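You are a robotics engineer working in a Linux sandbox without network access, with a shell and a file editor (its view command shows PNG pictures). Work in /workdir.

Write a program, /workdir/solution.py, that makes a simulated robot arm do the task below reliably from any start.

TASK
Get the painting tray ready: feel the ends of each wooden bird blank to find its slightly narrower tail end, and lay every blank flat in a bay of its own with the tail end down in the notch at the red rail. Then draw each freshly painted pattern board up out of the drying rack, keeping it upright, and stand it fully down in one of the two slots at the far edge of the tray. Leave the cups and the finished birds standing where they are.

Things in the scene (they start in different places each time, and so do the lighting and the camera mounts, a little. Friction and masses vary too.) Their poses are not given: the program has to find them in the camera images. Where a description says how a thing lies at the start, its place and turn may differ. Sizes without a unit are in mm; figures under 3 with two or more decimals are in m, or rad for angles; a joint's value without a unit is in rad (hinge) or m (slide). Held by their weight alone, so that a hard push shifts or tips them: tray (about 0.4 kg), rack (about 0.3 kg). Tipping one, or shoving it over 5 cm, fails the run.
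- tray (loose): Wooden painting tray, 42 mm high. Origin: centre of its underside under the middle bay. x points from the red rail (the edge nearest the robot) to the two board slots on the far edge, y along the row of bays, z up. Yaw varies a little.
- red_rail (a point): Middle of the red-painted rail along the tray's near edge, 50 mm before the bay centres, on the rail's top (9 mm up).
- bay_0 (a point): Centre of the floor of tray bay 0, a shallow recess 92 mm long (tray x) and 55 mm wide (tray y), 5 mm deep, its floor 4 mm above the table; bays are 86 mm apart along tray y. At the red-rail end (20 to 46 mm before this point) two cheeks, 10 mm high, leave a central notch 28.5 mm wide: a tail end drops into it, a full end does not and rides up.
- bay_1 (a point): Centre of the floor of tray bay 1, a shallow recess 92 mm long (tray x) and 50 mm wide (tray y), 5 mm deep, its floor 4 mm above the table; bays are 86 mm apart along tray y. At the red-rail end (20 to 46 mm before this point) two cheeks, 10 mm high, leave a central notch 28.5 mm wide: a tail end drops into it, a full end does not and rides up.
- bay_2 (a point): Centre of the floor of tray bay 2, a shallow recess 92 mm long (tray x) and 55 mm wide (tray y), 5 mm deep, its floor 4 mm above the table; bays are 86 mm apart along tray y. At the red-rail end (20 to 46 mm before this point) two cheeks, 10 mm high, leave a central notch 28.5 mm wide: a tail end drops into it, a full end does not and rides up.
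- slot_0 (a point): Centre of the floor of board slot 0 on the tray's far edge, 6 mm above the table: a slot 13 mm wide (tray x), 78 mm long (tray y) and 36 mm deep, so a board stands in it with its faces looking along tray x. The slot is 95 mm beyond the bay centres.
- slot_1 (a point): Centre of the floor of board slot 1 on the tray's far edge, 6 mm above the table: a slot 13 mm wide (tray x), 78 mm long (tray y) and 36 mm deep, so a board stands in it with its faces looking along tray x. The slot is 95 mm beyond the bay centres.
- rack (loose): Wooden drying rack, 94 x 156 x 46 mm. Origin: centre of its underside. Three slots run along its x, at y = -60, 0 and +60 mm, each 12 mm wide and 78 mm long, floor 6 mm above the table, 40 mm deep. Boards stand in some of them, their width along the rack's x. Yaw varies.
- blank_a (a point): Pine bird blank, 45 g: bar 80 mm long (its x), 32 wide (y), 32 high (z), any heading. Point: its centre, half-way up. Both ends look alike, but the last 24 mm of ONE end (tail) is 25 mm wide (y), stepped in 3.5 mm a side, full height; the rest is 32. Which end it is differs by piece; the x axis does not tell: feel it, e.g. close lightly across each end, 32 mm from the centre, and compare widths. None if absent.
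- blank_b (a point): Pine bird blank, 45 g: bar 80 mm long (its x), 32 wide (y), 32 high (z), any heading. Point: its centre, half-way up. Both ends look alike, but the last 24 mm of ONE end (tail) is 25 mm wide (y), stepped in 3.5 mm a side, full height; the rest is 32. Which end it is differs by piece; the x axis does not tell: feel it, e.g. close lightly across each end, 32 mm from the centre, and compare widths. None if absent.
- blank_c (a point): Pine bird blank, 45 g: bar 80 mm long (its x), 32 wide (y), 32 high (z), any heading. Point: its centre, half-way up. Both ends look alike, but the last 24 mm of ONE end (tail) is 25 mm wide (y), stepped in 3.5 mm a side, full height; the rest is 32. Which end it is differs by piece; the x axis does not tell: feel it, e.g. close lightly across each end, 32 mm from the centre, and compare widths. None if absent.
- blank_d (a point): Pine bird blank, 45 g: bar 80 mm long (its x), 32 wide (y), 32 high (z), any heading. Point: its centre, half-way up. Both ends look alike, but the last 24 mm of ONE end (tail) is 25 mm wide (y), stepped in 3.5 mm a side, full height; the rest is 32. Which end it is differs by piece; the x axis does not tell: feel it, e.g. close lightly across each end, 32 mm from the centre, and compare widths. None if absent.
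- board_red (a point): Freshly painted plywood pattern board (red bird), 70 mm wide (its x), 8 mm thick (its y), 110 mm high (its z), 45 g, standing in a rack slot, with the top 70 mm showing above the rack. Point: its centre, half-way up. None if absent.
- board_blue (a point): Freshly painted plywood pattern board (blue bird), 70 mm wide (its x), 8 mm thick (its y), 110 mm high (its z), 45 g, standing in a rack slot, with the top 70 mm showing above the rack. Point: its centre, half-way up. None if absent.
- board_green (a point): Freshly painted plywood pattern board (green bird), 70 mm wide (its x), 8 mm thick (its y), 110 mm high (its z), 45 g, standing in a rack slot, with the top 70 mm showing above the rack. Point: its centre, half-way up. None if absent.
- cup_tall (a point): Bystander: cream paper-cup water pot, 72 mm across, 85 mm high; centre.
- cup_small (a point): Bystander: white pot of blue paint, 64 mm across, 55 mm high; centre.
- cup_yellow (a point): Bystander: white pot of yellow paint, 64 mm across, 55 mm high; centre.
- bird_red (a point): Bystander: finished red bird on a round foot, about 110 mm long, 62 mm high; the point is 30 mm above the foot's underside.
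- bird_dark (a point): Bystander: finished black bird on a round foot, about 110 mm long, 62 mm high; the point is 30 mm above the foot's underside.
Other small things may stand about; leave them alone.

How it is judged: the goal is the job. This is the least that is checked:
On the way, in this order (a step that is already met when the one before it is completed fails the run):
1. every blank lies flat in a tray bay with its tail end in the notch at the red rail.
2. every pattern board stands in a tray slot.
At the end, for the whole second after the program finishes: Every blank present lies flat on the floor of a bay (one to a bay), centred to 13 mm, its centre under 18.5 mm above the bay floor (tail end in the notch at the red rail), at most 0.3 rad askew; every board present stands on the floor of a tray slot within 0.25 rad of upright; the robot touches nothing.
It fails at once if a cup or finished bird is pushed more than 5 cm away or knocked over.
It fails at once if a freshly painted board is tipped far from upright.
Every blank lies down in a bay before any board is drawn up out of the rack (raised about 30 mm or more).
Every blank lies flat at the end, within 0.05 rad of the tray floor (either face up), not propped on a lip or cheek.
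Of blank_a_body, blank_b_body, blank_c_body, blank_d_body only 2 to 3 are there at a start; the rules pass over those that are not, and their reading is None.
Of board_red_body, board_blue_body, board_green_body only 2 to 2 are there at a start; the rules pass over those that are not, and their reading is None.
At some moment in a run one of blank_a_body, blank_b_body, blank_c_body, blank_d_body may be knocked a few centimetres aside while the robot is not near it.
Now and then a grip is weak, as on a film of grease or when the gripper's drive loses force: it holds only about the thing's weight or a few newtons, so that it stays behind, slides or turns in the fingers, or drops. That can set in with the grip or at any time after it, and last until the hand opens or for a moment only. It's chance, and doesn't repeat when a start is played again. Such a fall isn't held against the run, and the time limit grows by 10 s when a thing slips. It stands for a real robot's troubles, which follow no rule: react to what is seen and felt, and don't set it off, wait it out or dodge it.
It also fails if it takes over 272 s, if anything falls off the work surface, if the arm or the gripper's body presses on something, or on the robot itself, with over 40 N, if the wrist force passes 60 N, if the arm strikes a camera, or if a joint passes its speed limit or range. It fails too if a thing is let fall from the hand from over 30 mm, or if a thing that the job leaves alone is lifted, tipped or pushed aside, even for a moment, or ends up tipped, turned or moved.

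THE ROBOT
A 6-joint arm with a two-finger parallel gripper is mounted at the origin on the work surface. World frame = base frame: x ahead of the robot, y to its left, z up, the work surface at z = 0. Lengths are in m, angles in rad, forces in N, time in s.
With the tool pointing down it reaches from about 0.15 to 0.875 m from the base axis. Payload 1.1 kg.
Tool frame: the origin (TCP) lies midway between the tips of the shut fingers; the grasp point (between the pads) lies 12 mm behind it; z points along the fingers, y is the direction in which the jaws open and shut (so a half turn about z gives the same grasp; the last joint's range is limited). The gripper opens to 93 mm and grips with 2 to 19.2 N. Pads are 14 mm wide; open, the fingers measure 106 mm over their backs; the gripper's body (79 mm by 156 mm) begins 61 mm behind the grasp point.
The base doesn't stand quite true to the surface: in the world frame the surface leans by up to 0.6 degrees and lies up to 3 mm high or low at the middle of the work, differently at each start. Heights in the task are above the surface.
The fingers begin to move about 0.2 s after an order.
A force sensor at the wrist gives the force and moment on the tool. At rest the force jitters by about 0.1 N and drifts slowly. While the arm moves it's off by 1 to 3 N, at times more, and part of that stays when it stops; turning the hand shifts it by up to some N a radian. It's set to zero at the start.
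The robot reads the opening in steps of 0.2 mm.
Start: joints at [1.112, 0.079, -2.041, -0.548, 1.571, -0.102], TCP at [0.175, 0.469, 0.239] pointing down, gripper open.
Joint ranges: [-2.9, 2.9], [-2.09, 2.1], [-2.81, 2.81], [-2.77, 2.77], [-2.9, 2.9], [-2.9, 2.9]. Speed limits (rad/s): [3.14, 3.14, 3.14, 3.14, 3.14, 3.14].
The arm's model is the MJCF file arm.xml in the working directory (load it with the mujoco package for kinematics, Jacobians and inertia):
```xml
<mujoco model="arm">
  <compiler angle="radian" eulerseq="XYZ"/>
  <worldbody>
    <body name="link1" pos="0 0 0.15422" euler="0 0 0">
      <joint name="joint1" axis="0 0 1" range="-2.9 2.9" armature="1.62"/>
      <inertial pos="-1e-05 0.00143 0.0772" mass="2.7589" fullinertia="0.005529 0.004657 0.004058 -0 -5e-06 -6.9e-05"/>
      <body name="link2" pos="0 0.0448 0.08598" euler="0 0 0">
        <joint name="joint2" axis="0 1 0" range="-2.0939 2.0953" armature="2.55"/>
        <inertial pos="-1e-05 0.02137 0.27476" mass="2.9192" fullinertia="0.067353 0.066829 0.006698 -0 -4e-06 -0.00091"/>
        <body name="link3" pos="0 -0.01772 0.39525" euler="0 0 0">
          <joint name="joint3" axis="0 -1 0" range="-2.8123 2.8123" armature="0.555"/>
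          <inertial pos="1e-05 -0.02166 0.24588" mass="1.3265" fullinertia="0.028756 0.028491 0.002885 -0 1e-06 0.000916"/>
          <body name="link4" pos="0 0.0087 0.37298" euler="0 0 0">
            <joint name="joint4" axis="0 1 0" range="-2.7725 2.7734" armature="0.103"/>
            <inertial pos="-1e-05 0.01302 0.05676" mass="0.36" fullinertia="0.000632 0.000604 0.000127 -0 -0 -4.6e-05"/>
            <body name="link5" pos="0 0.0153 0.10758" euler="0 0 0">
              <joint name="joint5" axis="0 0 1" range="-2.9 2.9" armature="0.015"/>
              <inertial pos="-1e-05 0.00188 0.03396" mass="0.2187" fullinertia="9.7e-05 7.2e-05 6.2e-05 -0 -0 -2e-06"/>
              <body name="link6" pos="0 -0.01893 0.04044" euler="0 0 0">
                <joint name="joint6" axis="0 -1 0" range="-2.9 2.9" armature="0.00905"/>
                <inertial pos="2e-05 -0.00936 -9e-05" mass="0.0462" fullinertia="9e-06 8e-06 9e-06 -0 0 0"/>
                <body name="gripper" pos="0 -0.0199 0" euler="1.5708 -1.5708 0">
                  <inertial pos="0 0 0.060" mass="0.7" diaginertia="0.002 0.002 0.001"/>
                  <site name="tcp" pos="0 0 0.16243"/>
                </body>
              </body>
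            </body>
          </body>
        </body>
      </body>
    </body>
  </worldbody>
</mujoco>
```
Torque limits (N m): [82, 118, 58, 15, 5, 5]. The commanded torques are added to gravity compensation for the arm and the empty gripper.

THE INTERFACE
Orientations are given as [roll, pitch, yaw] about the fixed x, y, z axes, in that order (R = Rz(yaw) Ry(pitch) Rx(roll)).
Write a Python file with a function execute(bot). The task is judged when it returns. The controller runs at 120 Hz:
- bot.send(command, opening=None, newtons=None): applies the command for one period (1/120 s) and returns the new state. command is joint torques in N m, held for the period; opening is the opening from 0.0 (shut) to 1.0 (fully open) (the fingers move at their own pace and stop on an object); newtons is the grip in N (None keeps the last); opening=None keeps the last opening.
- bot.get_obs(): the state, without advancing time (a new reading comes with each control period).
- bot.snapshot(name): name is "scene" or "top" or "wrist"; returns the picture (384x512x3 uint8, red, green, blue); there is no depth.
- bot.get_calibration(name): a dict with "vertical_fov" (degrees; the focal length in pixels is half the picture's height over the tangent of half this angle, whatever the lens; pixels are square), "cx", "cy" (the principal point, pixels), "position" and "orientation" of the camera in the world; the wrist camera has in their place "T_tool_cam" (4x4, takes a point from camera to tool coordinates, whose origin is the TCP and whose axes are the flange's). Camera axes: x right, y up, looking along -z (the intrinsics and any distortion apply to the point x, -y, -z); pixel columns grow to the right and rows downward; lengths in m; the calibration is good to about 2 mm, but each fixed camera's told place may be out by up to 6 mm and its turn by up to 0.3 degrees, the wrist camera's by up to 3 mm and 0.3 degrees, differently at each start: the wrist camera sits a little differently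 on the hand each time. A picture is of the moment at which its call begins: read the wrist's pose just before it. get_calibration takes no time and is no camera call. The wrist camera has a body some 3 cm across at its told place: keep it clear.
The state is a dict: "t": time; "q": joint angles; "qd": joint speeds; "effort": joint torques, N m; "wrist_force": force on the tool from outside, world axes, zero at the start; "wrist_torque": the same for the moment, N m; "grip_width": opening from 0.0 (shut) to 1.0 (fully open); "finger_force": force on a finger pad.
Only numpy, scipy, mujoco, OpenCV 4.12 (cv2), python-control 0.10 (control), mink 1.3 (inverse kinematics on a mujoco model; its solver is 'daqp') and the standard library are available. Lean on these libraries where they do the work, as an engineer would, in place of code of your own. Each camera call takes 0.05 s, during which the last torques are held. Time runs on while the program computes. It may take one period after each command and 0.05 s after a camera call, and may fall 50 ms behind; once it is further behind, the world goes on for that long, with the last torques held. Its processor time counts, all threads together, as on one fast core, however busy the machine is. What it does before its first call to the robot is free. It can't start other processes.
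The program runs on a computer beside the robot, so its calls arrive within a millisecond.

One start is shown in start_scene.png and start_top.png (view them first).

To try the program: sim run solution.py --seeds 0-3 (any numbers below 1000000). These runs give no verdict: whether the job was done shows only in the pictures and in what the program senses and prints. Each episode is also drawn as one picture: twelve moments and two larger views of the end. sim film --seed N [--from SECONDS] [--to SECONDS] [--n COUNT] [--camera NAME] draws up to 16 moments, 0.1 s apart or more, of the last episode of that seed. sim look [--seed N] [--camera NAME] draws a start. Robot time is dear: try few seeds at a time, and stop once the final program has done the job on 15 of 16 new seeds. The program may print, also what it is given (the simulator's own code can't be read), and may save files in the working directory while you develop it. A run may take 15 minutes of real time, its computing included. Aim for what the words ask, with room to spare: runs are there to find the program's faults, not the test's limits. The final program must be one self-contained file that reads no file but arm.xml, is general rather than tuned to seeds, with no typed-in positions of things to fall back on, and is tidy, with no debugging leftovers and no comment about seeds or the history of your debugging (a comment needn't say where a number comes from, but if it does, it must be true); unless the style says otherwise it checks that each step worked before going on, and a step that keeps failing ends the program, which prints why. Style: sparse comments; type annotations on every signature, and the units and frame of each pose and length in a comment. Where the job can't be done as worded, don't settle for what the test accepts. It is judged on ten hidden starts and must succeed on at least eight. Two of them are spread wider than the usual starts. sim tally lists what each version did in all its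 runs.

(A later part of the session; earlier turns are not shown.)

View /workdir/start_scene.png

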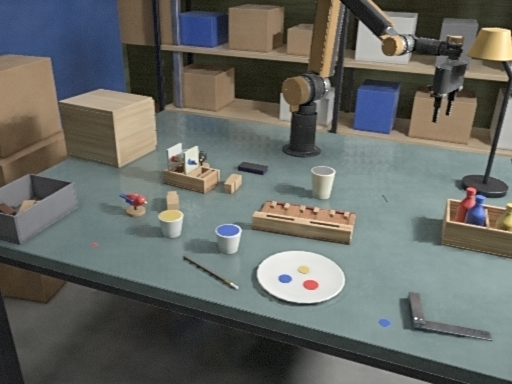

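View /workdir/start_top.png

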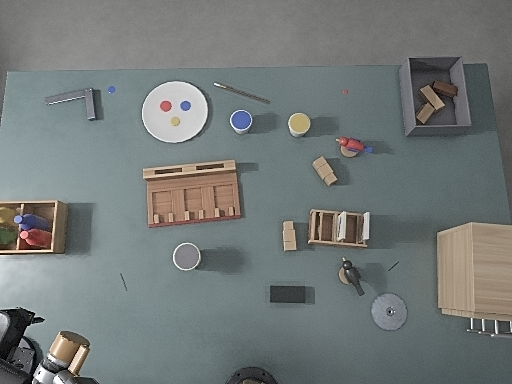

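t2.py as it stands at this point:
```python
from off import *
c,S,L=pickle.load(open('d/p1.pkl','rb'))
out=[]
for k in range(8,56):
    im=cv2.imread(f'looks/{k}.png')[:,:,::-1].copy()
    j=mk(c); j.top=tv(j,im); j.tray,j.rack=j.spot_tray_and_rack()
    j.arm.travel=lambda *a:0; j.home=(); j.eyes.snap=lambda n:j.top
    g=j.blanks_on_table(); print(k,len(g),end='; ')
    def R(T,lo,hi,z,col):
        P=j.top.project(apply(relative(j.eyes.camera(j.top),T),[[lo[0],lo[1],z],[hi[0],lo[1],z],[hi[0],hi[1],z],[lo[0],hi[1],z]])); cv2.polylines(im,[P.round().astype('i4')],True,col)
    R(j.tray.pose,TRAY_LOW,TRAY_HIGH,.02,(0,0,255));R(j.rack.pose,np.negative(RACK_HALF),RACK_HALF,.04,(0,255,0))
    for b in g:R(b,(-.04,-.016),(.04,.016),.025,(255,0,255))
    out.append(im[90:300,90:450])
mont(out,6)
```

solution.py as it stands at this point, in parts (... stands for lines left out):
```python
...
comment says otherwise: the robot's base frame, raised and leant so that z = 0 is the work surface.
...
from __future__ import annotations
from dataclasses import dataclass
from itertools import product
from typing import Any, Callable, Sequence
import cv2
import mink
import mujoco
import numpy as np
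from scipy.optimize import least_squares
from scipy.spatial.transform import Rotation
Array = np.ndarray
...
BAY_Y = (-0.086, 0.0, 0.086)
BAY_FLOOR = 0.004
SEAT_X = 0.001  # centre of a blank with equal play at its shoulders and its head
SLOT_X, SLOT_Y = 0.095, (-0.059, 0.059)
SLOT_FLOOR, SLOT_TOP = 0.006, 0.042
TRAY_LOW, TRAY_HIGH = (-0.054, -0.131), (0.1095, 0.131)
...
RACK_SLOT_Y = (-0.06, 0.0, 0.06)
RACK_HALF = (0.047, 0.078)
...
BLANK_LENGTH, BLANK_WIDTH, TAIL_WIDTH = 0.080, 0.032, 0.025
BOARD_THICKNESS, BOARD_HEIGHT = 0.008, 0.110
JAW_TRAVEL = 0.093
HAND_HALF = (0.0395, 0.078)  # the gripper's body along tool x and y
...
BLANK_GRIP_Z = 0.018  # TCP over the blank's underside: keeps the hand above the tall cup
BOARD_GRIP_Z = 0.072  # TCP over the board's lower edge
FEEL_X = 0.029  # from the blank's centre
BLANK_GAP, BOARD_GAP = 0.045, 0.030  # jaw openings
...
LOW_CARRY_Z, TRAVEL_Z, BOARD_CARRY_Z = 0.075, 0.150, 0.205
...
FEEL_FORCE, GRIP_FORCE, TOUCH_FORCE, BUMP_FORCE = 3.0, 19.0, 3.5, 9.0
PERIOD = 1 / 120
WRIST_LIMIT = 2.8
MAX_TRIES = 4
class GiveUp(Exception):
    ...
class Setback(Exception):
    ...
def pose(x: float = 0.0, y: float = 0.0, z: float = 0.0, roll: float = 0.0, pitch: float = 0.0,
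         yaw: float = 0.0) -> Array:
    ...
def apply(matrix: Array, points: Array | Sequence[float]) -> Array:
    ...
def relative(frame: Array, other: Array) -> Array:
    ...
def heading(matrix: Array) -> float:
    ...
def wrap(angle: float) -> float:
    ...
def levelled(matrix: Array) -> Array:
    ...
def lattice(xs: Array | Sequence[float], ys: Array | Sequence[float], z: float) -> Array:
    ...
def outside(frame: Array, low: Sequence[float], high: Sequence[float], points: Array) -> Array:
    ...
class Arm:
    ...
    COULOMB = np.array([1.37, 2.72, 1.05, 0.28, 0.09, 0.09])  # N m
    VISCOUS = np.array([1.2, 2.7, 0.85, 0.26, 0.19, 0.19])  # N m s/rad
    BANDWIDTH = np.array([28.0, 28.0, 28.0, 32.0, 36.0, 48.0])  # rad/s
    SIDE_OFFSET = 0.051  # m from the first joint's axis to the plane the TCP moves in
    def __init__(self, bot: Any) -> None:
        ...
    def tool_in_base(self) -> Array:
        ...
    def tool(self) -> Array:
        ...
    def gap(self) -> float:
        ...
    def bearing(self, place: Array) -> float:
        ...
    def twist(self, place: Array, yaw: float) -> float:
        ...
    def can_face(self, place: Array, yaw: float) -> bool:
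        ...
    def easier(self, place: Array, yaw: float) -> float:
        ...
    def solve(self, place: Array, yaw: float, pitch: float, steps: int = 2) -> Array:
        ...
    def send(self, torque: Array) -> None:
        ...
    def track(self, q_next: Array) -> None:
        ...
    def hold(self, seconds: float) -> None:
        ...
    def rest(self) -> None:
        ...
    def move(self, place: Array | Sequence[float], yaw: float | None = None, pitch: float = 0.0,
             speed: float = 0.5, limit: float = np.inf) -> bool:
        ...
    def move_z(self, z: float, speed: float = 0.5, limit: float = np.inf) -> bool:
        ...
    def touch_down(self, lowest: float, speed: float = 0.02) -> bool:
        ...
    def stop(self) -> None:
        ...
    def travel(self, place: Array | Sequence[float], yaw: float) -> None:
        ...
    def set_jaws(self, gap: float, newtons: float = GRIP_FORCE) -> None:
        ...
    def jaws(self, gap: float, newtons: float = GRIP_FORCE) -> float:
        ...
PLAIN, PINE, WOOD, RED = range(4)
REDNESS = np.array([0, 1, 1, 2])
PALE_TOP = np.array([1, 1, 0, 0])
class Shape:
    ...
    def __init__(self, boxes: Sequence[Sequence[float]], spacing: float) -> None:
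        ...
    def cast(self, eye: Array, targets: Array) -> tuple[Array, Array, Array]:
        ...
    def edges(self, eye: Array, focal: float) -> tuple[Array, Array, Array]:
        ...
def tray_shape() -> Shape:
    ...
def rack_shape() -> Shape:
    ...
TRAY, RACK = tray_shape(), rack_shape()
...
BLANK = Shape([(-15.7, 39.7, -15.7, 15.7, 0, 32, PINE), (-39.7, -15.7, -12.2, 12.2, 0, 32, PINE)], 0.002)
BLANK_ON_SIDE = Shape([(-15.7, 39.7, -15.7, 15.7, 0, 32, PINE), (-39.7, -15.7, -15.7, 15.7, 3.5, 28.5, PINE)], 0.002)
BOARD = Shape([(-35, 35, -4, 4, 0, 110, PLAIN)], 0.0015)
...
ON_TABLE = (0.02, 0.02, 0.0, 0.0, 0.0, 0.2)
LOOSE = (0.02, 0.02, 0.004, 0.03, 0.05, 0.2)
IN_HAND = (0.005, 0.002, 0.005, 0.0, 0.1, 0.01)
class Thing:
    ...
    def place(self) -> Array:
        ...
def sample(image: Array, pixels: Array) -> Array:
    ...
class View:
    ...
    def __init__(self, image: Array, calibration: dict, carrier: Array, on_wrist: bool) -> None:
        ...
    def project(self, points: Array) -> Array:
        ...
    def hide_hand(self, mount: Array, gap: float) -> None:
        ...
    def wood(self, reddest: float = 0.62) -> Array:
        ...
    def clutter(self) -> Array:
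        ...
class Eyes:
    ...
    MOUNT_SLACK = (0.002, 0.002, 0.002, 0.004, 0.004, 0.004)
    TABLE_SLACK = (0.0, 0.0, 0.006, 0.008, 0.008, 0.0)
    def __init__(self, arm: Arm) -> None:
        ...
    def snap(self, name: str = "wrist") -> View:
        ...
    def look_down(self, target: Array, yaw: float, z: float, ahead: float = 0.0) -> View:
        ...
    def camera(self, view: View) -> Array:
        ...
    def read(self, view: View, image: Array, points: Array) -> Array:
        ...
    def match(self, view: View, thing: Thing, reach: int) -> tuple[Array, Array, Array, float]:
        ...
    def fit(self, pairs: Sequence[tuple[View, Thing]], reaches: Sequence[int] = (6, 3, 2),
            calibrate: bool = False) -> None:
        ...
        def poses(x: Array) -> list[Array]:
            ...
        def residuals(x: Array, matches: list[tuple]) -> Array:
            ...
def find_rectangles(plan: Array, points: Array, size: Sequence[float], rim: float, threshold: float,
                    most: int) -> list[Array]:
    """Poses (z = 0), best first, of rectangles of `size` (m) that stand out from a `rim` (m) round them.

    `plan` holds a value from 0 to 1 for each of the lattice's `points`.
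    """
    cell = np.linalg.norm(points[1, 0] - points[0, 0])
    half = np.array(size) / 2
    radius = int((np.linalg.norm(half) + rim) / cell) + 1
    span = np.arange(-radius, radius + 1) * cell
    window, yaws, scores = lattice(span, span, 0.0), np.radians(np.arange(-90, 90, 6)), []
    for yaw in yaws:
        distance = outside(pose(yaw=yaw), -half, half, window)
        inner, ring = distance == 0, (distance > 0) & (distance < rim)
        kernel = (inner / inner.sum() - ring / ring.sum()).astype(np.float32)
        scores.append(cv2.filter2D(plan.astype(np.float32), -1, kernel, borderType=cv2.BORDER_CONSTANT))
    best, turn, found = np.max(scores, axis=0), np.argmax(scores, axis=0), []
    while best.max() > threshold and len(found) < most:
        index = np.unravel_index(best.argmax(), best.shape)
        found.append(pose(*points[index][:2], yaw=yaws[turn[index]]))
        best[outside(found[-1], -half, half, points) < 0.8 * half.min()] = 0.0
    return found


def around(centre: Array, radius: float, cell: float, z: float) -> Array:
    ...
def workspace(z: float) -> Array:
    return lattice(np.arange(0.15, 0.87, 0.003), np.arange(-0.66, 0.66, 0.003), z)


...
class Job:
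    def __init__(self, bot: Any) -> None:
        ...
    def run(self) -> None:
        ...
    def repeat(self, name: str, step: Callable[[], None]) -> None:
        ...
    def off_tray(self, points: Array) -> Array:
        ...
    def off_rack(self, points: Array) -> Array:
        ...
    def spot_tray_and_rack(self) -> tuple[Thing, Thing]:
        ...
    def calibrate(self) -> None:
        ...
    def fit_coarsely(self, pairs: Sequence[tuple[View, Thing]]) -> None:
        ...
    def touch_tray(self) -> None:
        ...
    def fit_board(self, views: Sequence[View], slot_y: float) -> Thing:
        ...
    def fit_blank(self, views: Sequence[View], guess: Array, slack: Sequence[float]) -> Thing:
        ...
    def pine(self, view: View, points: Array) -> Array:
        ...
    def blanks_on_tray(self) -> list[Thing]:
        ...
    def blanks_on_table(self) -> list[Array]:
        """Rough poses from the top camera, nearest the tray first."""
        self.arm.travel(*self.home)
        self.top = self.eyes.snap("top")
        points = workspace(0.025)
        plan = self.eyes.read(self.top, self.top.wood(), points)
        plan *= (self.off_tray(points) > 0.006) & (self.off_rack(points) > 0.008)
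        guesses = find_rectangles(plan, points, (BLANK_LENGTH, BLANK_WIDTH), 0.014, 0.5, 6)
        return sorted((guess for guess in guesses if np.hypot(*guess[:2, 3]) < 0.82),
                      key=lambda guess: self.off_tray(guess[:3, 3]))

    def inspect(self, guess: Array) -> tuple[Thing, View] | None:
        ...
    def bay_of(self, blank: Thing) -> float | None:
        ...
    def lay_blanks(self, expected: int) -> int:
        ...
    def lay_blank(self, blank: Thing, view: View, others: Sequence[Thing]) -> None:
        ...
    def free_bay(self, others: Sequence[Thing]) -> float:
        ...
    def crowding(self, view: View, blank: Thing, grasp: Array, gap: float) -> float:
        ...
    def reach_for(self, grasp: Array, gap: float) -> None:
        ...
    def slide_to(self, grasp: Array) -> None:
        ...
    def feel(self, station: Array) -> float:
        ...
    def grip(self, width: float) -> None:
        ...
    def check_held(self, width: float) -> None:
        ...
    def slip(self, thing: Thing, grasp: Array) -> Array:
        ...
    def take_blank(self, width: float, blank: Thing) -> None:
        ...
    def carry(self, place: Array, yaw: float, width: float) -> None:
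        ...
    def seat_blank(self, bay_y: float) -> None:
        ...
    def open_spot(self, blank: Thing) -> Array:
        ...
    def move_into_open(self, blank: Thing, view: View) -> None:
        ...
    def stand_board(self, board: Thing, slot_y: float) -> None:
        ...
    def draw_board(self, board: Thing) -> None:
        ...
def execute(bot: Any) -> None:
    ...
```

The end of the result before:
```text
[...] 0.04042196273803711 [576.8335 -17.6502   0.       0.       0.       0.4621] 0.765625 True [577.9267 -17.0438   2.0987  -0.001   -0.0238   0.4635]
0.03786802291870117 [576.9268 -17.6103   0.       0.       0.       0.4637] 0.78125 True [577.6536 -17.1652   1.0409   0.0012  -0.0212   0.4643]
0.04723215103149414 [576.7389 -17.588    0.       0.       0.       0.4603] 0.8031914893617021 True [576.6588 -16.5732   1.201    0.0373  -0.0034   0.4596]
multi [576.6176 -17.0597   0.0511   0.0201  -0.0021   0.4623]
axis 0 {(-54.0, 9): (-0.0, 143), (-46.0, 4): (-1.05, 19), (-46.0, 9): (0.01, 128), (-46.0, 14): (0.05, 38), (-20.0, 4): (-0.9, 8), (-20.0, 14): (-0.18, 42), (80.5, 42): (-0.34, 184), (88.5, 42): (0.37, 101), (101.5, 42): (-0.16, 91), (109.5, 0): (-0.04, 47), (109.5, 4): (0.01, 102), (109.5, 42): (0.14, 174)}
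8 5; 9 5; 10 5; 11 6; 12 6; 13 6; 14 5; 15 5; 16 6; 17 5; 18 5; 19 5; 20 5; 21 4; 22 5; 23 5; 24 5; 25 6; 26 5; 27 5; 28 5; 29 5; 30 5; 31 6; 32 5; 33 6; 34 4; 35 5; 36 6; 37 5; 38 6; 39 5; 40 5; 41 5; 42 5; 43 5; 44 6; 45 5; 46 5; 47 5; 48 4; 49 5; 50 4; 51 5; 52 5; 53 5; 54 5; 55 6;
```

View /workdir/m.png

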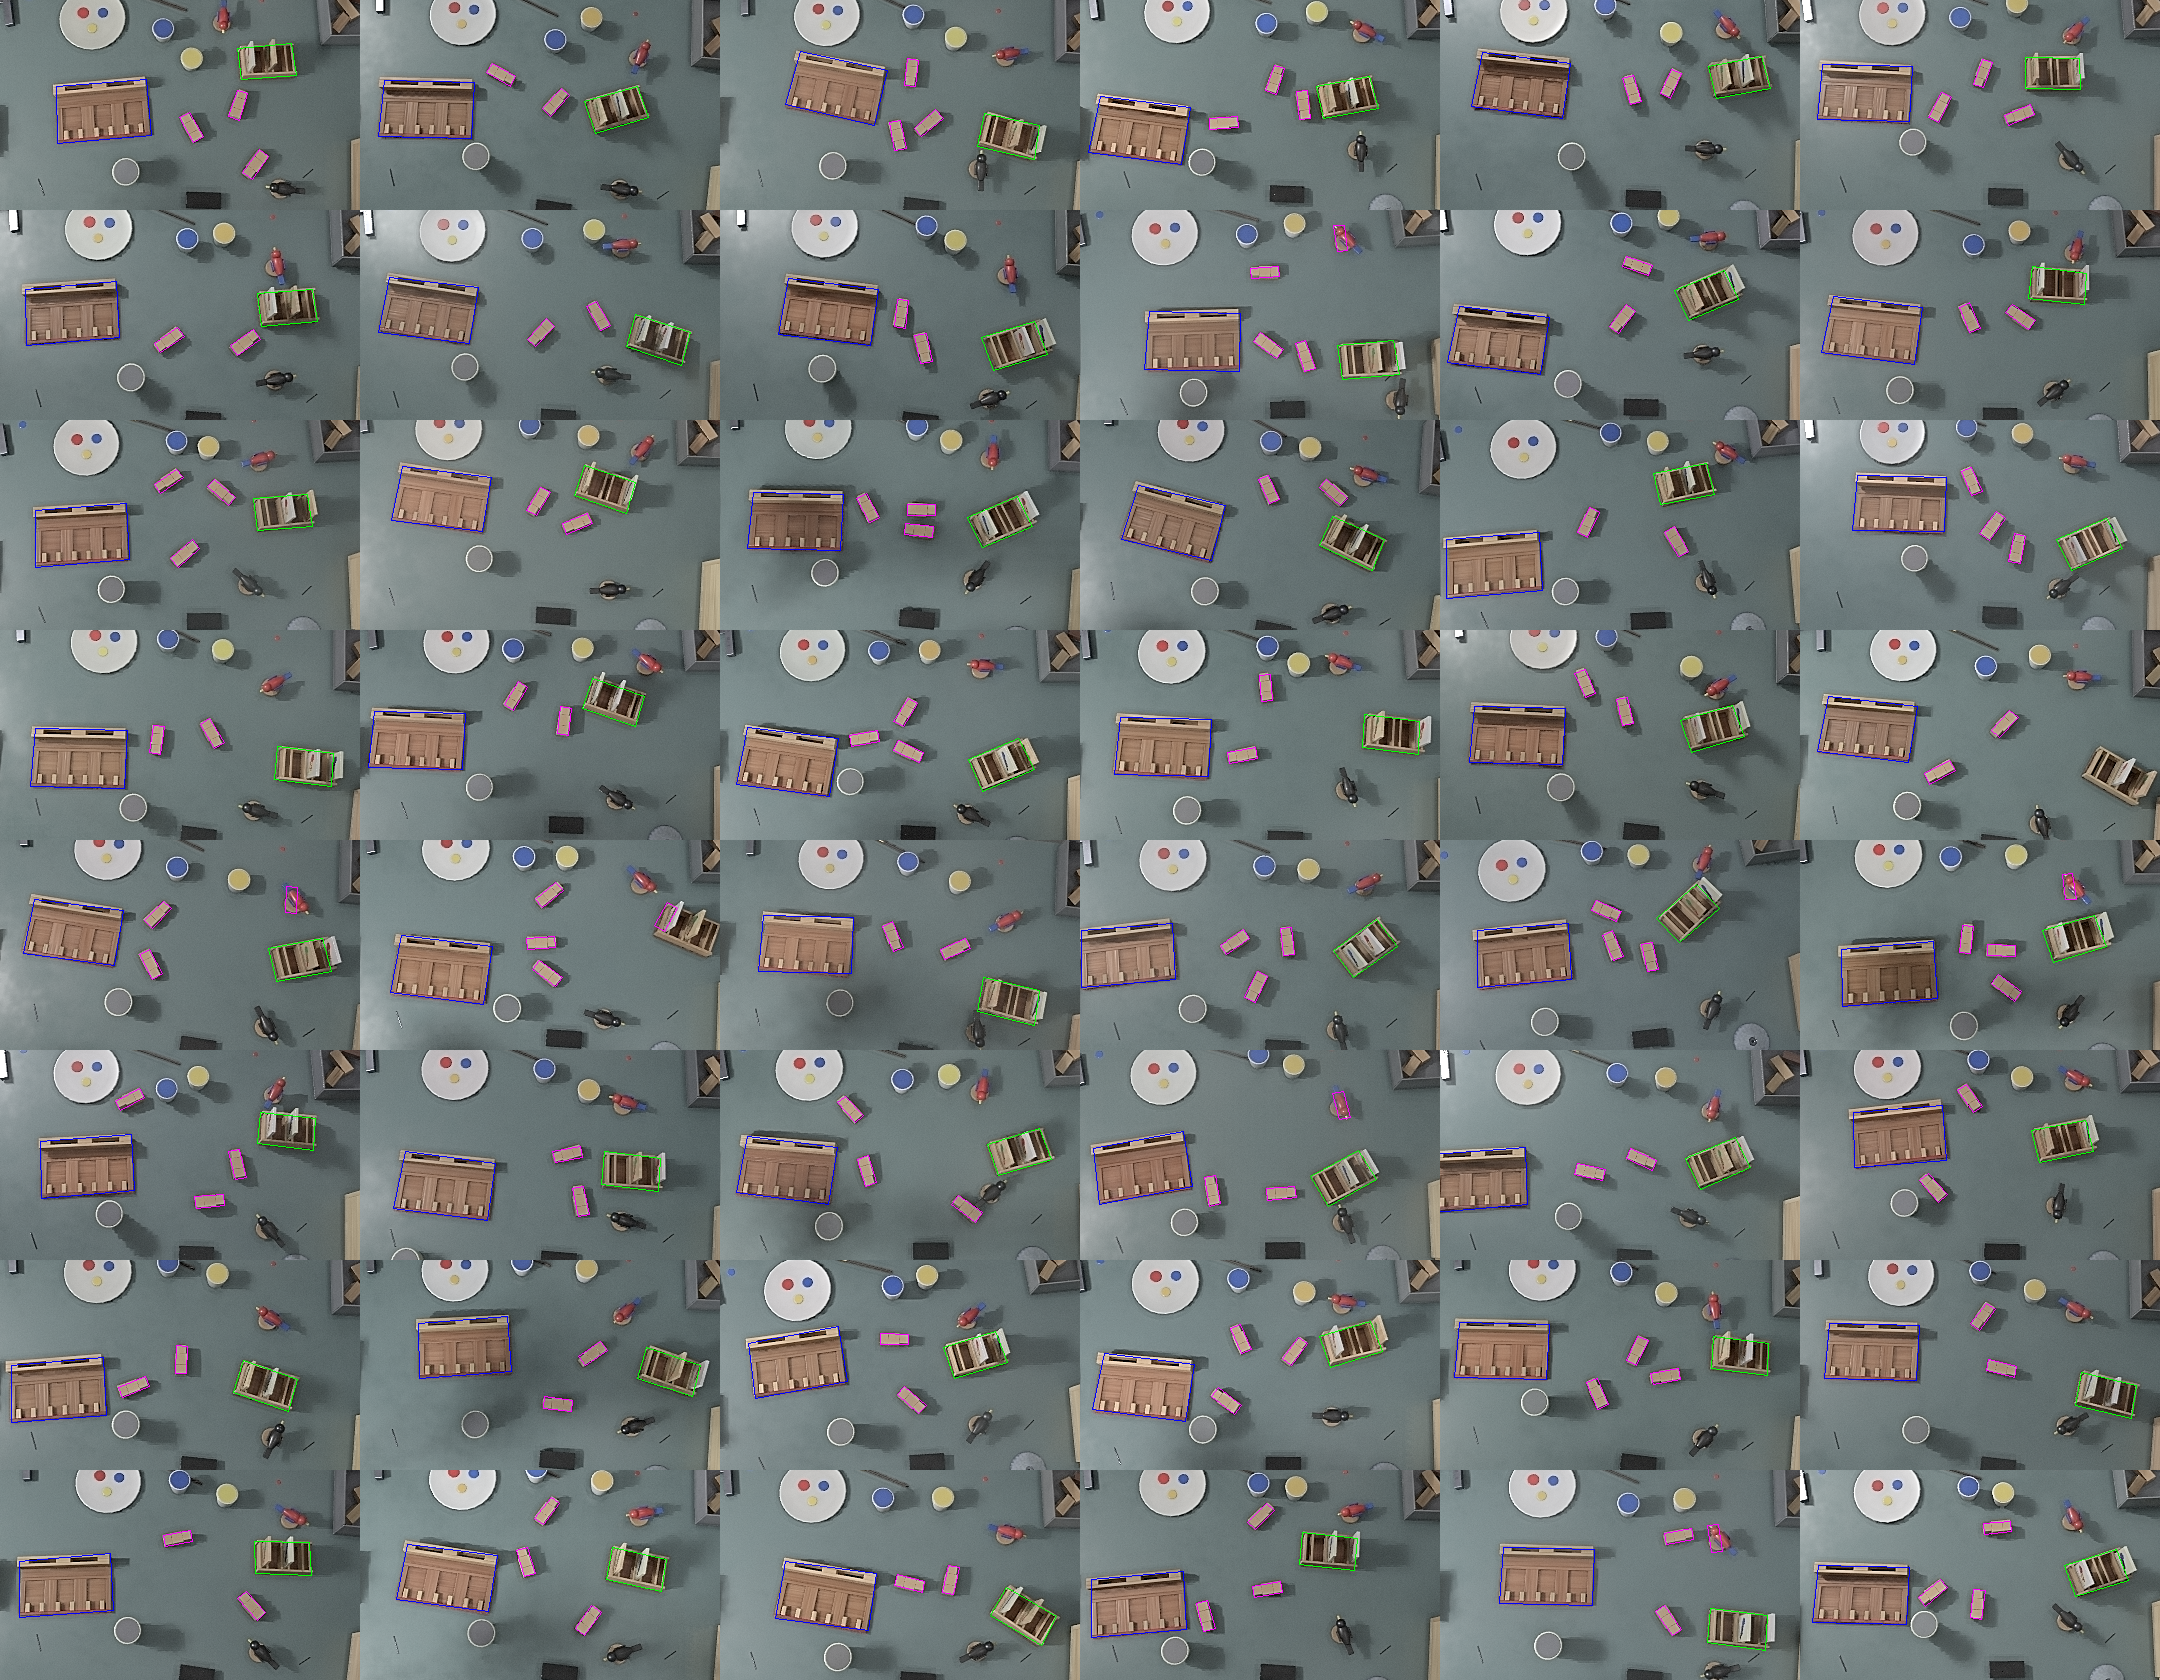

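```bash
cd /workdir; python - <<'E'
s=open('solution.py').read()
s=s.replace("cv2.BORDER_CONSTANT))","cv2.BORDER_REPLICATE))")
s=s.replace("""np.arange(0.15, 0.87, 0.003), np.arange(-0.66, 0.66, 0.003), z)""","""np.arange(0.18, 0.87, 0.003), np.arange(-0.63, 0.6, 0.003), z)""")
s=s.replace("""        plan = self.eyes.read(self.top, self.top.wood(), points)
        plan *= (self.off_tray(points) > 0.006)""","""        plan = self.eyes.read(self.top, self.top.wood(reddest=0.37) - (self.top.hue > 0.45), points)
        plan *= (self.off_tray(points) > 0.006)""")
s=s.replace("""        best[outside(found""","""        DBG.append((round(float(best.max()),2),*points[index][:2].round(2).tolist()))
        best[outside(found""")+"DBG=[]\n"
open('solution.py','w').write(s)
t=open('t2.py').read().replace("print(k,len(g),end='; ')","print(k,s.DBG);s.DBG.clear()")
open('t2.py','w').write(t)
E
python t2.py
```

```text
8 [(0.86, 0.51, 0.17), (0.77, 0.66, -0.29), (0.67, 0.44, 0.53), (0.46, 0.29, -0.55), (0.45, 0.82, -0.53), (0.43, 0.41, -0.59), (0.84, 0.37, -0.26), (0.83, 0.47, -0.08), (0.83, 0.53, -0.21), (0.73, 0.41, 0.52), (0.62, 0.87, -0.53), (0.6, 0.47, 0.56)]
9 [(0.83, 0.51, 0.27), (0.78, 0.52, -0.26), (0.67, 0.49, 0.54), (0.38, 0.74, -0.54), (0.32, 0.78, 0.22), (0.32, 0.18, 0.5), (0.85, 0.54, -0.09), (0.85, 0.62, 0.07), (0.7, 0.45, 0.53), (0.63, 0.42, 0.6), (0.57, 0.53, 0.57), (0.53, 0.77, -0.58)]
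10 [(0.85, 0.58, 0.14), (0.79, 0.44, -0.35), (0.66, 0.48, 0.52), (0.42, 0.35, -0.6), (0.39, 0.76, -0.55), (0.38, 0.46, -0.1), (0.83, 0.62, -0.08), (0.81, 0.48, -0.13), (0.81, 0.44, -0.04), (0.71, 0.42, 0.53), (0.64, 0.41, 0.59), (0.6, 0.45, 0.51)]
11 [(0.91, 0.45, 0.29), (0.77, 0.55, -0.29), (0.67, 0.45, 0.52), (0.44, 0.84, -0.54), (0.36, 0.42, -0.6), (0.34, 0.31, -0.56), (0.84, 0.53, -0.17), (0.84, 0.47, 0.05), (0.82, 0.6, -0.09), (0.72, 0.42, 0.5), (0.68, 0.38, 0.6), (0.62, 0.74, -0.34)]
12 [(0.77, 0.58, 0.24), (0.67, 0.61, -0.38), (0.66, 0.46, 0.54), (0.48, 0.83, -0.55), (0.35, 0.58, -0.14), (0.35, 0.26, -0.59), (0.83, 0.57, -0.08), (0.83, 0.59, -0.19), (0.75, 0.42, 0.53), (0.67, 0.39, 0.6), (0.63, 0.76, -0.34), (0.57, 0.49, 0.55)]
13 [(0.85, 0.56, 0.28), (0.79, 0.62, -0.25), (0.64, 0.44, 0.53), (0.45, 0.3, -0.56), (0.44, 0.42, -0.6), (0.38, 0.83, -0.52), (0.81, 0.5, -0.16), (0.81, 0.52, 0.07), (0.8, 0.62, -0.05), (0.73, 0.38, 0.59), (0.71, 0.41, 0.51), (0.53, 0.5, 0.6)]
14 [(0.82, 0.53, 0.26), (0.75, 0.55, -0.35), (0.63, 0.44, 0.54), (0.48, 0.78, -0.56), (0.4, 0.32, -0.57), (0.33, 0.77, 0.24), (0.84, 0.46, -0.02), (0.84, 0.45, -0.23), (0.77, 0.41, 0.53), (0.72, 0.38, 0.6), (0.56, 0.68, -0.3), (0.55, 0.48, 0.56)]
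15 [(0.87, 0.54, 0.27), (0.74, 0.46, -0.37), (0.6, 0.44, 0.55), (0.44, 0.78, -0.53), (0.43, 0.37, -0.59), (0.37, 0.26, -0.55), (0.82, 0.53, -0.21), (0.79, 0.48, -0.05), (0.75, 0.37, 0.6), (0.6, 0.41, 0.53), (0.59, 0.72, -0.29), (0.55, 0.49, 0.57)]
16 [(0.81, 0.53, 0.16), (0.76, 0.44, -0.36), (0.63, 0.47, 0.54), (0.57, 0.76, -0.58), (0.39, 0.34, -0.61), (0.32, 0.77, 0.22), (0.85, 0.53, -0.05), (0.83, 0.44, -0.11), (0.78, 0.41, 0.6), (0.72, 0.44, 0.53), (0.55, 0.66, -0.34), (0.55, 0.78, -0.6)]
17 [(0.87, 0.45, 0.14), (0.78, 0.41, -0.34), (0.62, 0.4, 0.54), (0.47, 0.85, -0.51), (0.4, 0.32, -0.56), (0.39, 0.44, -0.59), (0.83, 0.65, -0.06), (0.81, 0.44, -0.07), (0.8, 0.41, -0.17), (0.7, 0.37, 0.52), (0.61, 0.75, -0.27), (0.55, 0.82, -0.5)]
18 [(0.89, 0.45, 0.29), (0.79, 0.59, -0.29), (0.63, 0.44, 0.55), (0.45, 0.3, -0.55), (0.44, 0.42, -0.58), (0.36, 0.8, -0.53), (0.84, 0.52, -0.05), (0.82, 0.68, -0.1), (0.67, 0.41, 0.53), (0.61, 0.74, -0.32), (0.59, 0.37, 0.6), (0.52, 0.81, -0.52)]
19 [(0.89, 0.48, 0.26), (0.75, 0.62, -0.27), (0.64, 0.41, 0.54), (0.42, 0.81, -0.5), (0.42, 0.25, -0.58), (0.36, 0.4, -0.58), (0.83, 0.53, -0.16), (0.81, 0.52, -0.02), (0.71, 0.35, 0.55), (0.55, 0.39, 0.53), (0.51, 0.78, -0.51)]
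20 [(0.89, 0.5, 0.23), (0.73, 0.57, -0.34), (0.61, 0.41, 0.53), (0.42, 0.8, -0.53), (0.39, 0.28, -0.58), (0.34, 0.76, 0.27), (0.84, 0.66, -0.01), (0.82, 0.63, -0.16), (0.81, 0.45, -0.06), (0.73, 0.38, 0.52), (0.61, 0.33, 0.59), (0.55, 0.43, 0.52)]
21 [(0.83, 0.6, 0.24), (0.77, 0.63, -0.23), (0.61, 0.47, 0.56), (0.44, 0.81, -0.52), (0.33, 0.24, -0.63), (0.32, 0.77, 0.25), (0.8, 0.6, -0.04), (0.8, 0.53, -0.15), (0.65, 0.41, 0.57), (0.58, 0.45, 0.55), (0.53, 0.79, -0.51)]
22 [(0.8, 0.53, 0.25), (0.71, 0.54, -0.33), (0.64, 0.49, 0.55), (0.44, 0.52, -0.1), (0.41, 0.18, 0.48), (0.39, 0.78, -0.53), (0.84, 0.51, -0.1), (0.83, 0.58, 0.05), (0.82, 0.57, -0.11), (0.74, 0.46, 0.53), (0.56, 0.18, 0.49), (0.52, 0.77, -0.55)]
23 [(0.84, 0.53, 0.2), (0.78, 0.48, -0.3), (0.61, 0.51, 0.54), (0.44, 0.18, 0.51), (0.41, 0.66, -0.3), (0.39, 0.72, -0.56), (0.84, 0.63, -0.07), (0.79, 0.63, -0.26), (0.68, 0.45, 0.55), (0.58, 0.66, -0.34), (0.58, 0.49, 0.53), (0.51, 0.69, -0.58)]
24 [(0.9, 0.41, 0.3), (0.78, 0.65, -0.23), (0.6, 0.38, 0.53), (0.45, 0.3, -0.59), (0.43, 0.44, -0.59), (0.38, 0.84, -0.48), (0.82, 0.53, 0.04), (0.82, 0.48, -0.21), (0.65, 0.36, 0.51), (0.64, 0.73, -0.35), (0.54, 0.82, -0.49), (0.52, 0.31, 0.58)]
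25 [(0.86, 0.59, 0.18), (0.76, 0.48, -0.35), (0.65, 0.46, 0.54), (0.42, 0.41, -0.58), (0.4, 0.3, -0.54), (0.37, 0.49, -0.12), (0.81, 0.66, -0.02), (0.79, 0.53, -0.08), (0.79, 0.46, -0.15), (0.74, 0.43, 0.52), (0.71, 0.4, 0.59), (0.58, 0.48, 0.54)]
26 [(0.89, 0.46, 0.23), (0.75, 0.44, -0.39), (0.6, 0.48, 0.53), (0.43, 0.35, -0.59), (0.38, 0.76, -0.54), (0.32, 0.25, -0.55), (0.83, 0.53, -0.14), (0.82, 0.51, 0.02), (0.72, 0.41, 0.59), (0.7, 0.45, 0.52), (0.6, 0.52, 0.56), (0.54, 0.5, 0.54)]
27 [(0.86, 0.51, 0.3), (0.73, 0.62, -0.25), (0.68, 0.46, 0.53), (0.46, 0.31, -0.56), (0.42, 0.42, -0.6), (0.4, 0.83, -0.53), (0.85, 0.57, -0.12), (0.84, 0.64, 0.02), (0.69, 0.43, 0.51), (0.62, 0.74, -0.34), (0.61, 0.38, 0.58), (0.53, 0.8, -0.54)]
28 [(0.91, 0.45, 0.27), (0.73, 0.45, -0.33), (0.67, 0.44, 0.54), (0.51, 0.79, -0.52), (0.45, 0.27, -0.54), (0.43, 0.39, -0.58), (0.84, 0.52, 0.05), (0.83, 0.48, -0.07), (0.83, 0.59, -0.06), (0.75, 0.41, 0.53), (0.59, 0.85, -0.58), (0.55, 0.81, -0.54)]
29 [(0.81, 0.49, 0.23), (0.69, 0.53, -0.41), (0.66, 0.42, 0.54), (0.38, 0.27, -0.57), (0.38, 0.38, -0.61), (0.37, 0.8, -0.52), (0.84, 0.67, -0.06), (0.84, 0.47, 0.0), (0.67, 0.39, 0.53), (0.65, 0.73, -0.28), (0.58, 0.35, 0.6), (0.57, 0.46, 0.57)]
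30 [(0.8, 0.52, 0.24), (0.73, 0.55, -0.31), (0.65, 0.49, 0.54), (0.4, 0.33, -0.57), (0.4, 0.79, -0.56), (0.39, 0.18, 0.47), (0.82, 0.6, -0.06), (0.8, 0.68, 0.06), (0.72, 0.42, 0.6), (0.71, 0.45, 0.53), (0.57, 0.18, 0.48), (0.53, 0.76, -0.58)]
31 [(0.85, 0.54, 0.27), (0.69, 0.42, -0.42), (0.65, 0.46, 0.54), (0.4, 0.33, -0.6), (0.38, 0.74, -0.54), (0.33, 0.77, 0.22), (0.84, 0.42, 0.06), (0.83, 0.56, -0.12), (0.68, 0.43, 0.53), (0.65, 0.39, 0.6), (0.54, 0.68, -0.34), (0.51, 0.49, 0.52)]
32 [(0.82, 0.56, 0.26), (0.77, 0.49, -0.38), (0.51, 0.51, 0.53), (0.45, 0.76, -0.58), (0.43, 0.18, 0.49), (0.4, 0.33, -0.6), (0.85, 0.62, 0.02), (0.83, 0.47, 0.03), (0.65, 0.47, 0.52), (0.61, 0.65, -0.36), (0.53, 0.73, -0.58), (0.51, 0.19, 0.49)]
33 [(0.81, 0.45, 0.23), (0.68, 0.46, 0.54), (0.67, 0.57, -0.46), (0.47, 0.83, -0.57), (0.42, 0.4, -0.61), (0.4, 0.48, -0.06), (0.84, 0.45, -0.07), (0.83, 0.53, -0.05), (0.83, 0.68, -0.07), (0.67, 0.57, -0.46), (0.65, 0.62, -0.41), (0.62, 0.54, -0.52)]
34 [(0.86, 0.53, 0.22), (0.78, 0.38, -0.34), (0.65, 0.49, 0.52), (0.45, 0.72, -0.57), (0.43, 0.31, -0.58), (0.41, 0.18, 0.49), (0.78, 0.52, -0.2), (0.76, 0.55, -0.03), (0.69, 0.46, 0.51), (0.58, 0.42, 0.6), (0.54, 0.69, -0.57), (0.52, 0.18, 0.49)]
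35 [(0.82, 0.49, 0.33), (0.67, 0.52, -0.34), (0.59, 0.43, 0.54), (0.44, 0.38, -0.6), (0.4, 0.26, -0.56), (0.36, 0.8, -0.52), (0.84, 0.53, 0.02), (0.82, 0.54, -0.13), (0.8, 0.41, -0.04), (0.8, 0.37, 0.6), (0.64, 0.38, 0.54), (0.54, 0.43, 0.55)]
36 [(0.82, 0.5, 0.23), (0.78, 0.62, -0.24), (0.61, 0.35, 0.54), (0.46, 0.87, -0.47), (0.44, 0.33, -0.6), (0.43, 0.48, -0.59), (0.83, 0.5, -0.13), (0.83, 0.63, -0.01), (0.83, 0.53, -0.03), (0.68, 0.32, 0.52), (0.64, 0.27, 0.58), (0.58, 0.86, -0.47)]
37 [(0.84, 0.44, 0.21), (0.73, 0.55, -0.31), (0.64, 0.44, 0.55), (0.45, 0.25, -0.58), (0.44, 0.4, -0.59), (0.43, 0.82, -0.53), (0.86, 0.51, -0.11), (0.86, 0.41, -0.12), (0.85, 0.54, -0.01), (0.73, 0.41, 0.54), (0.65, 0.69, -0.3), (0.53, 0.79, -0.53)]
38 [(0.86, 0.49, 0.22), (0.73, 0.6, -0.35), (0.66, 0.42, 0.55), (0.44, 0.8, -0.5), (0.36, 0.78, 0.27), (0.35, 0.8, 0.6), (0.84, 0.4, -0.13), (0.83, 0.5, -0.21), (0.8, 0.69, 0.1), (0.66, 0.39, 0.53), (0.6, 0.36, 0.6), (0.53, 0.77, -0.5)]
39 [(0.84, 0.44, 0.22), (0.79, 0.48, -0.3), (0.54, 0.45, 0.55), (0.48, 0.78, -0.54), (0.42, 0.36, -0.59), (0.38, 0.7, -0.24), (0.85, 0.53, -0.13), (0.84, 0.4, -0.16), (0.66, 0.41, 0.53), (0.58, 0.66, -0.29), (0.54, 0.75, -0.55), (0.53, 0.8, -0.57)]
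40 [(0.79, 0.48, 0.27), (0.75, 0.54, -0.38), (0.66, 0.41, 0.53), (0.46, 0.31, -0.58), (0.46, 0.84, -0.53), (0.44, 0.43, -0.62), (0.83, 0.48, 0.05), (0.83, 0.66, 0.1), (0.83, 0.38, -0.23), (0.73, 0.38, 0.52), (0.54, 0.33, 0.6), (0.53, 0.82, -0.53)]
41 [(0.87, 0.49, 0.29), (0.74, 0.47, -0.28), (0.52, 0.41, 0.54), (0.47, 0.84, -0.5), (0.37, 0.76, 0.28), (0.34, 0.28, -0.58), (0.79, 0.42, 0.08), (0.78, 0.42, -0.11), (0.68, 0.38, 0.53), (0.56, 0.81, -0.5), (0.55, 0.33, 0.6), (0.51, 0.43, 0.53)]
42 [(0.9, 0.45, 0.35), (0.8, 0.51, -0.32), (0.66, 0.42, 0.55), (0.43, 0.78, -0.5), (0.42, 0.38, -0.56), (0.41, 0.27, -0.53), (0.79, 0.52, -0.11), (0.77, 0.48, 0.04), (0.67, 0.39, 0.53), (0.64, 0.83, -0.56), (0.63, 0.36, 0.6), (0.55, 0.76, -0.5)]
43 [(0.76, 0.58, 0.19), (0.75, 0.57, -0.28), (0.63, 0.43, 0.55), (0.47, 0.29, -0.56), (0.44, 0.83, -0.52), (0.43, 0.41, -0.59), (0.84, 0.7, -0.01), (0.82, 0.43, 0.08), (0.68, 0.37, 0.55), (0.65, 0.74, -0.31), (0.59, 0.4, 0.54), (0.53, 0.8, -0.52)]
44 [(0.79, 0.45, 0.29), (0.78, 0.47, -0.28), (0.63, 0.47, 0.55), (0.42, 0.78, -0.55), (0.39, 0.36, -0.6), (0.34, 0.41, 0.09), (0.84, 0.46, 0.08), (0.84, 0.54, -0.05), (0.62, 0.44, 0.53), (0.62, 0.65, -0.3), (0.53, 0.76, -0.55)]
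45 [(0.8, 0.58, 0.17), (0.73, 0.51, -0.41), (0.63, 0.47, 0.55), (0.39, 0.38, -0.59), (0.39, 0.8, -0.54), (0.35, 0.27, -0.54), (0.85, 0.42, -0.1), (0.84, 0.56, -0.2), (0.69, 0.44, 0.54), (0.53, 0.77, -0.54), (0.51, 0.5, 0.53)]
46 [(0.84, 0.53, 0.25), (0.76, 0.56, -0.26), (0.62, 0.37, 0.54), (0.49, 0.86, -0.49), (0.37, 0.3, -0.59), (0.36, 0.45, -0.59), (0.83, 0.6, -0.03), (0.82, 0.43, -0.08), (0.66, 0.34, 0.52), (0.58, 0.29, 0.6), (0.54, 0.4, 0.52), (0.53, 0.83, -0.48)]
47 [(0.81, 0.46, 0.28), (0.7, 0.59, -0.3), (0.66, 0.41, 0.55), (0.44, 0.82, -0.52), (0.4, 0.26, -0.59), (0.39, 0.41, -0.59), (0.85, 0.57, -0.15), (0.83, 0.42, 0.05), (0.82, 0.6, 0.01), (0.69, 0.38, 0.53), (0.57, 0.7, -0.29), (0.54, 0.8, -0.52)]
48 [(0.8, 0.56, 0.29), (0.74, 0.56, -0.38), (0.66, 0.49, 0.54), (0.58, 0.78, -0.58), (0.4, 0.36, -0.59), (0.37, 0.53, -0.14), (0.86, 0.5, -0.18), (0.84, 0.57, -0.1), (0.83, 0.44, 0.02), (0.68, 0.46, 0.53), (0.55, 0.75, -0.56), (0.54, 0.8, -0.59)]
49 [(0.84, 0.56, 0.26), (0.75, 0.45, -0.4), (0.66, 0.47, 0.54), (0.47, 0.77, -0.56), (0.44, 0.36, -0.59), (0.32, 0.25, -0.55), (0.84, 0.67, -0.05), (0.82, 0.52, -0.11), (0.67, 0.41, 0.6), (0.64, 0.44, 0.52), (0.61, 0.68, -0.31), (0.57, 0.79, -0.58)]
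50 [(0.88, 0.49, 0.28), (0.77, 0.58, -0.34), (0.65, 0.5, 0.53), (0.45, 0.18, 0.47), (0.43, 0.34, -0.58), (0.38, 0.75, -0.55), (0.85, 0.64, -0.04), (0.83, 0.44, -0.25), (0.67, 0.43, 0.6), (0.65, 0.47, 0.51), (0.62, 0.69, -0.36), (0.56, 0.56, 0.6)]
51 [(0.79, 0.52, 0.22), (0.72, 0.55, -0.32), (0.67, 0.49, 0.54), (0.42, 0.36, -0.6), (0.39, 0.18, 0.49), (0.38, 0.77, -0.55), (0.85, 0.4, -0.18), (0.84, 0.72, -0.07), (0.83, 0.56, -0.01), (0.67, 0.46, 0.53), (0.55, 0.18, 0.49), (0.53, 0.41, 0.6)]
52 [(0.84, 0.47, 0.16), (0.74, 0.42, -0.39), (0.64, 0.44, 0.55), (0.44, 0.33, -0.55), (0.38, 0.77, -0.51), (0.34, 0.79, 0.25), (0.85, 0.5, -0.07), (0.84, 0.52, -0.19), (0.68, 0.41, 0.54), (0.59, 0.63, -0.36), (0.52, 0.83, -0.6), (0.51, 0.74, -0.53)]
53 [(0.85, 0.44, 0.29), (0.76, 0.6, -0.24), (0.6, 0.45, 0.55), (0.4, 0.38, -0.58), (0.39, 0.27, -0.54), (0.38, 0.8, -0.52), (0.84, 0.7, -0.05), (0.83, 0.49, -0.07), (0.82, 0.41, 0.1), (0.66, 0.39, 0.55), (0.57, 0.43, 0.53), (0.53, 0.77, -0.54)]
54 [(0.86, 0.52, 0.16), (0.72, 0.38, -0.37), (0.63, 0.46, 0.53), (0.45, 0.78, -0.57), (0.36, 0.36, -0.61), (0.32, 0.77, 0.23), (0.84, 0.65, -0.22), (0.82, 0.4, -0.18), (0.69, 0.43, 0.52), (0.6, 0.63, -0.31), (0.59, 0.52, 0.6), (0.57, 0.38, 0.6)]
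55 [(0.89, 0.47, 0.29), (0.74, 0.54, -0.37), (0.64, 0.41, 0.53), (0.46, 0.84, -0.52), (0.42, 0.32, -0.56), (0.41, 0.43, -0.6), (0.84, 0.67, -0.1), (0.83, 0.47, 0.08), (0.8, 0.44, -0.04), (0.71, 0.38, 0.52), (0.64, 0.34, 0.59), (0.54, 0.81, -0.52)]
```

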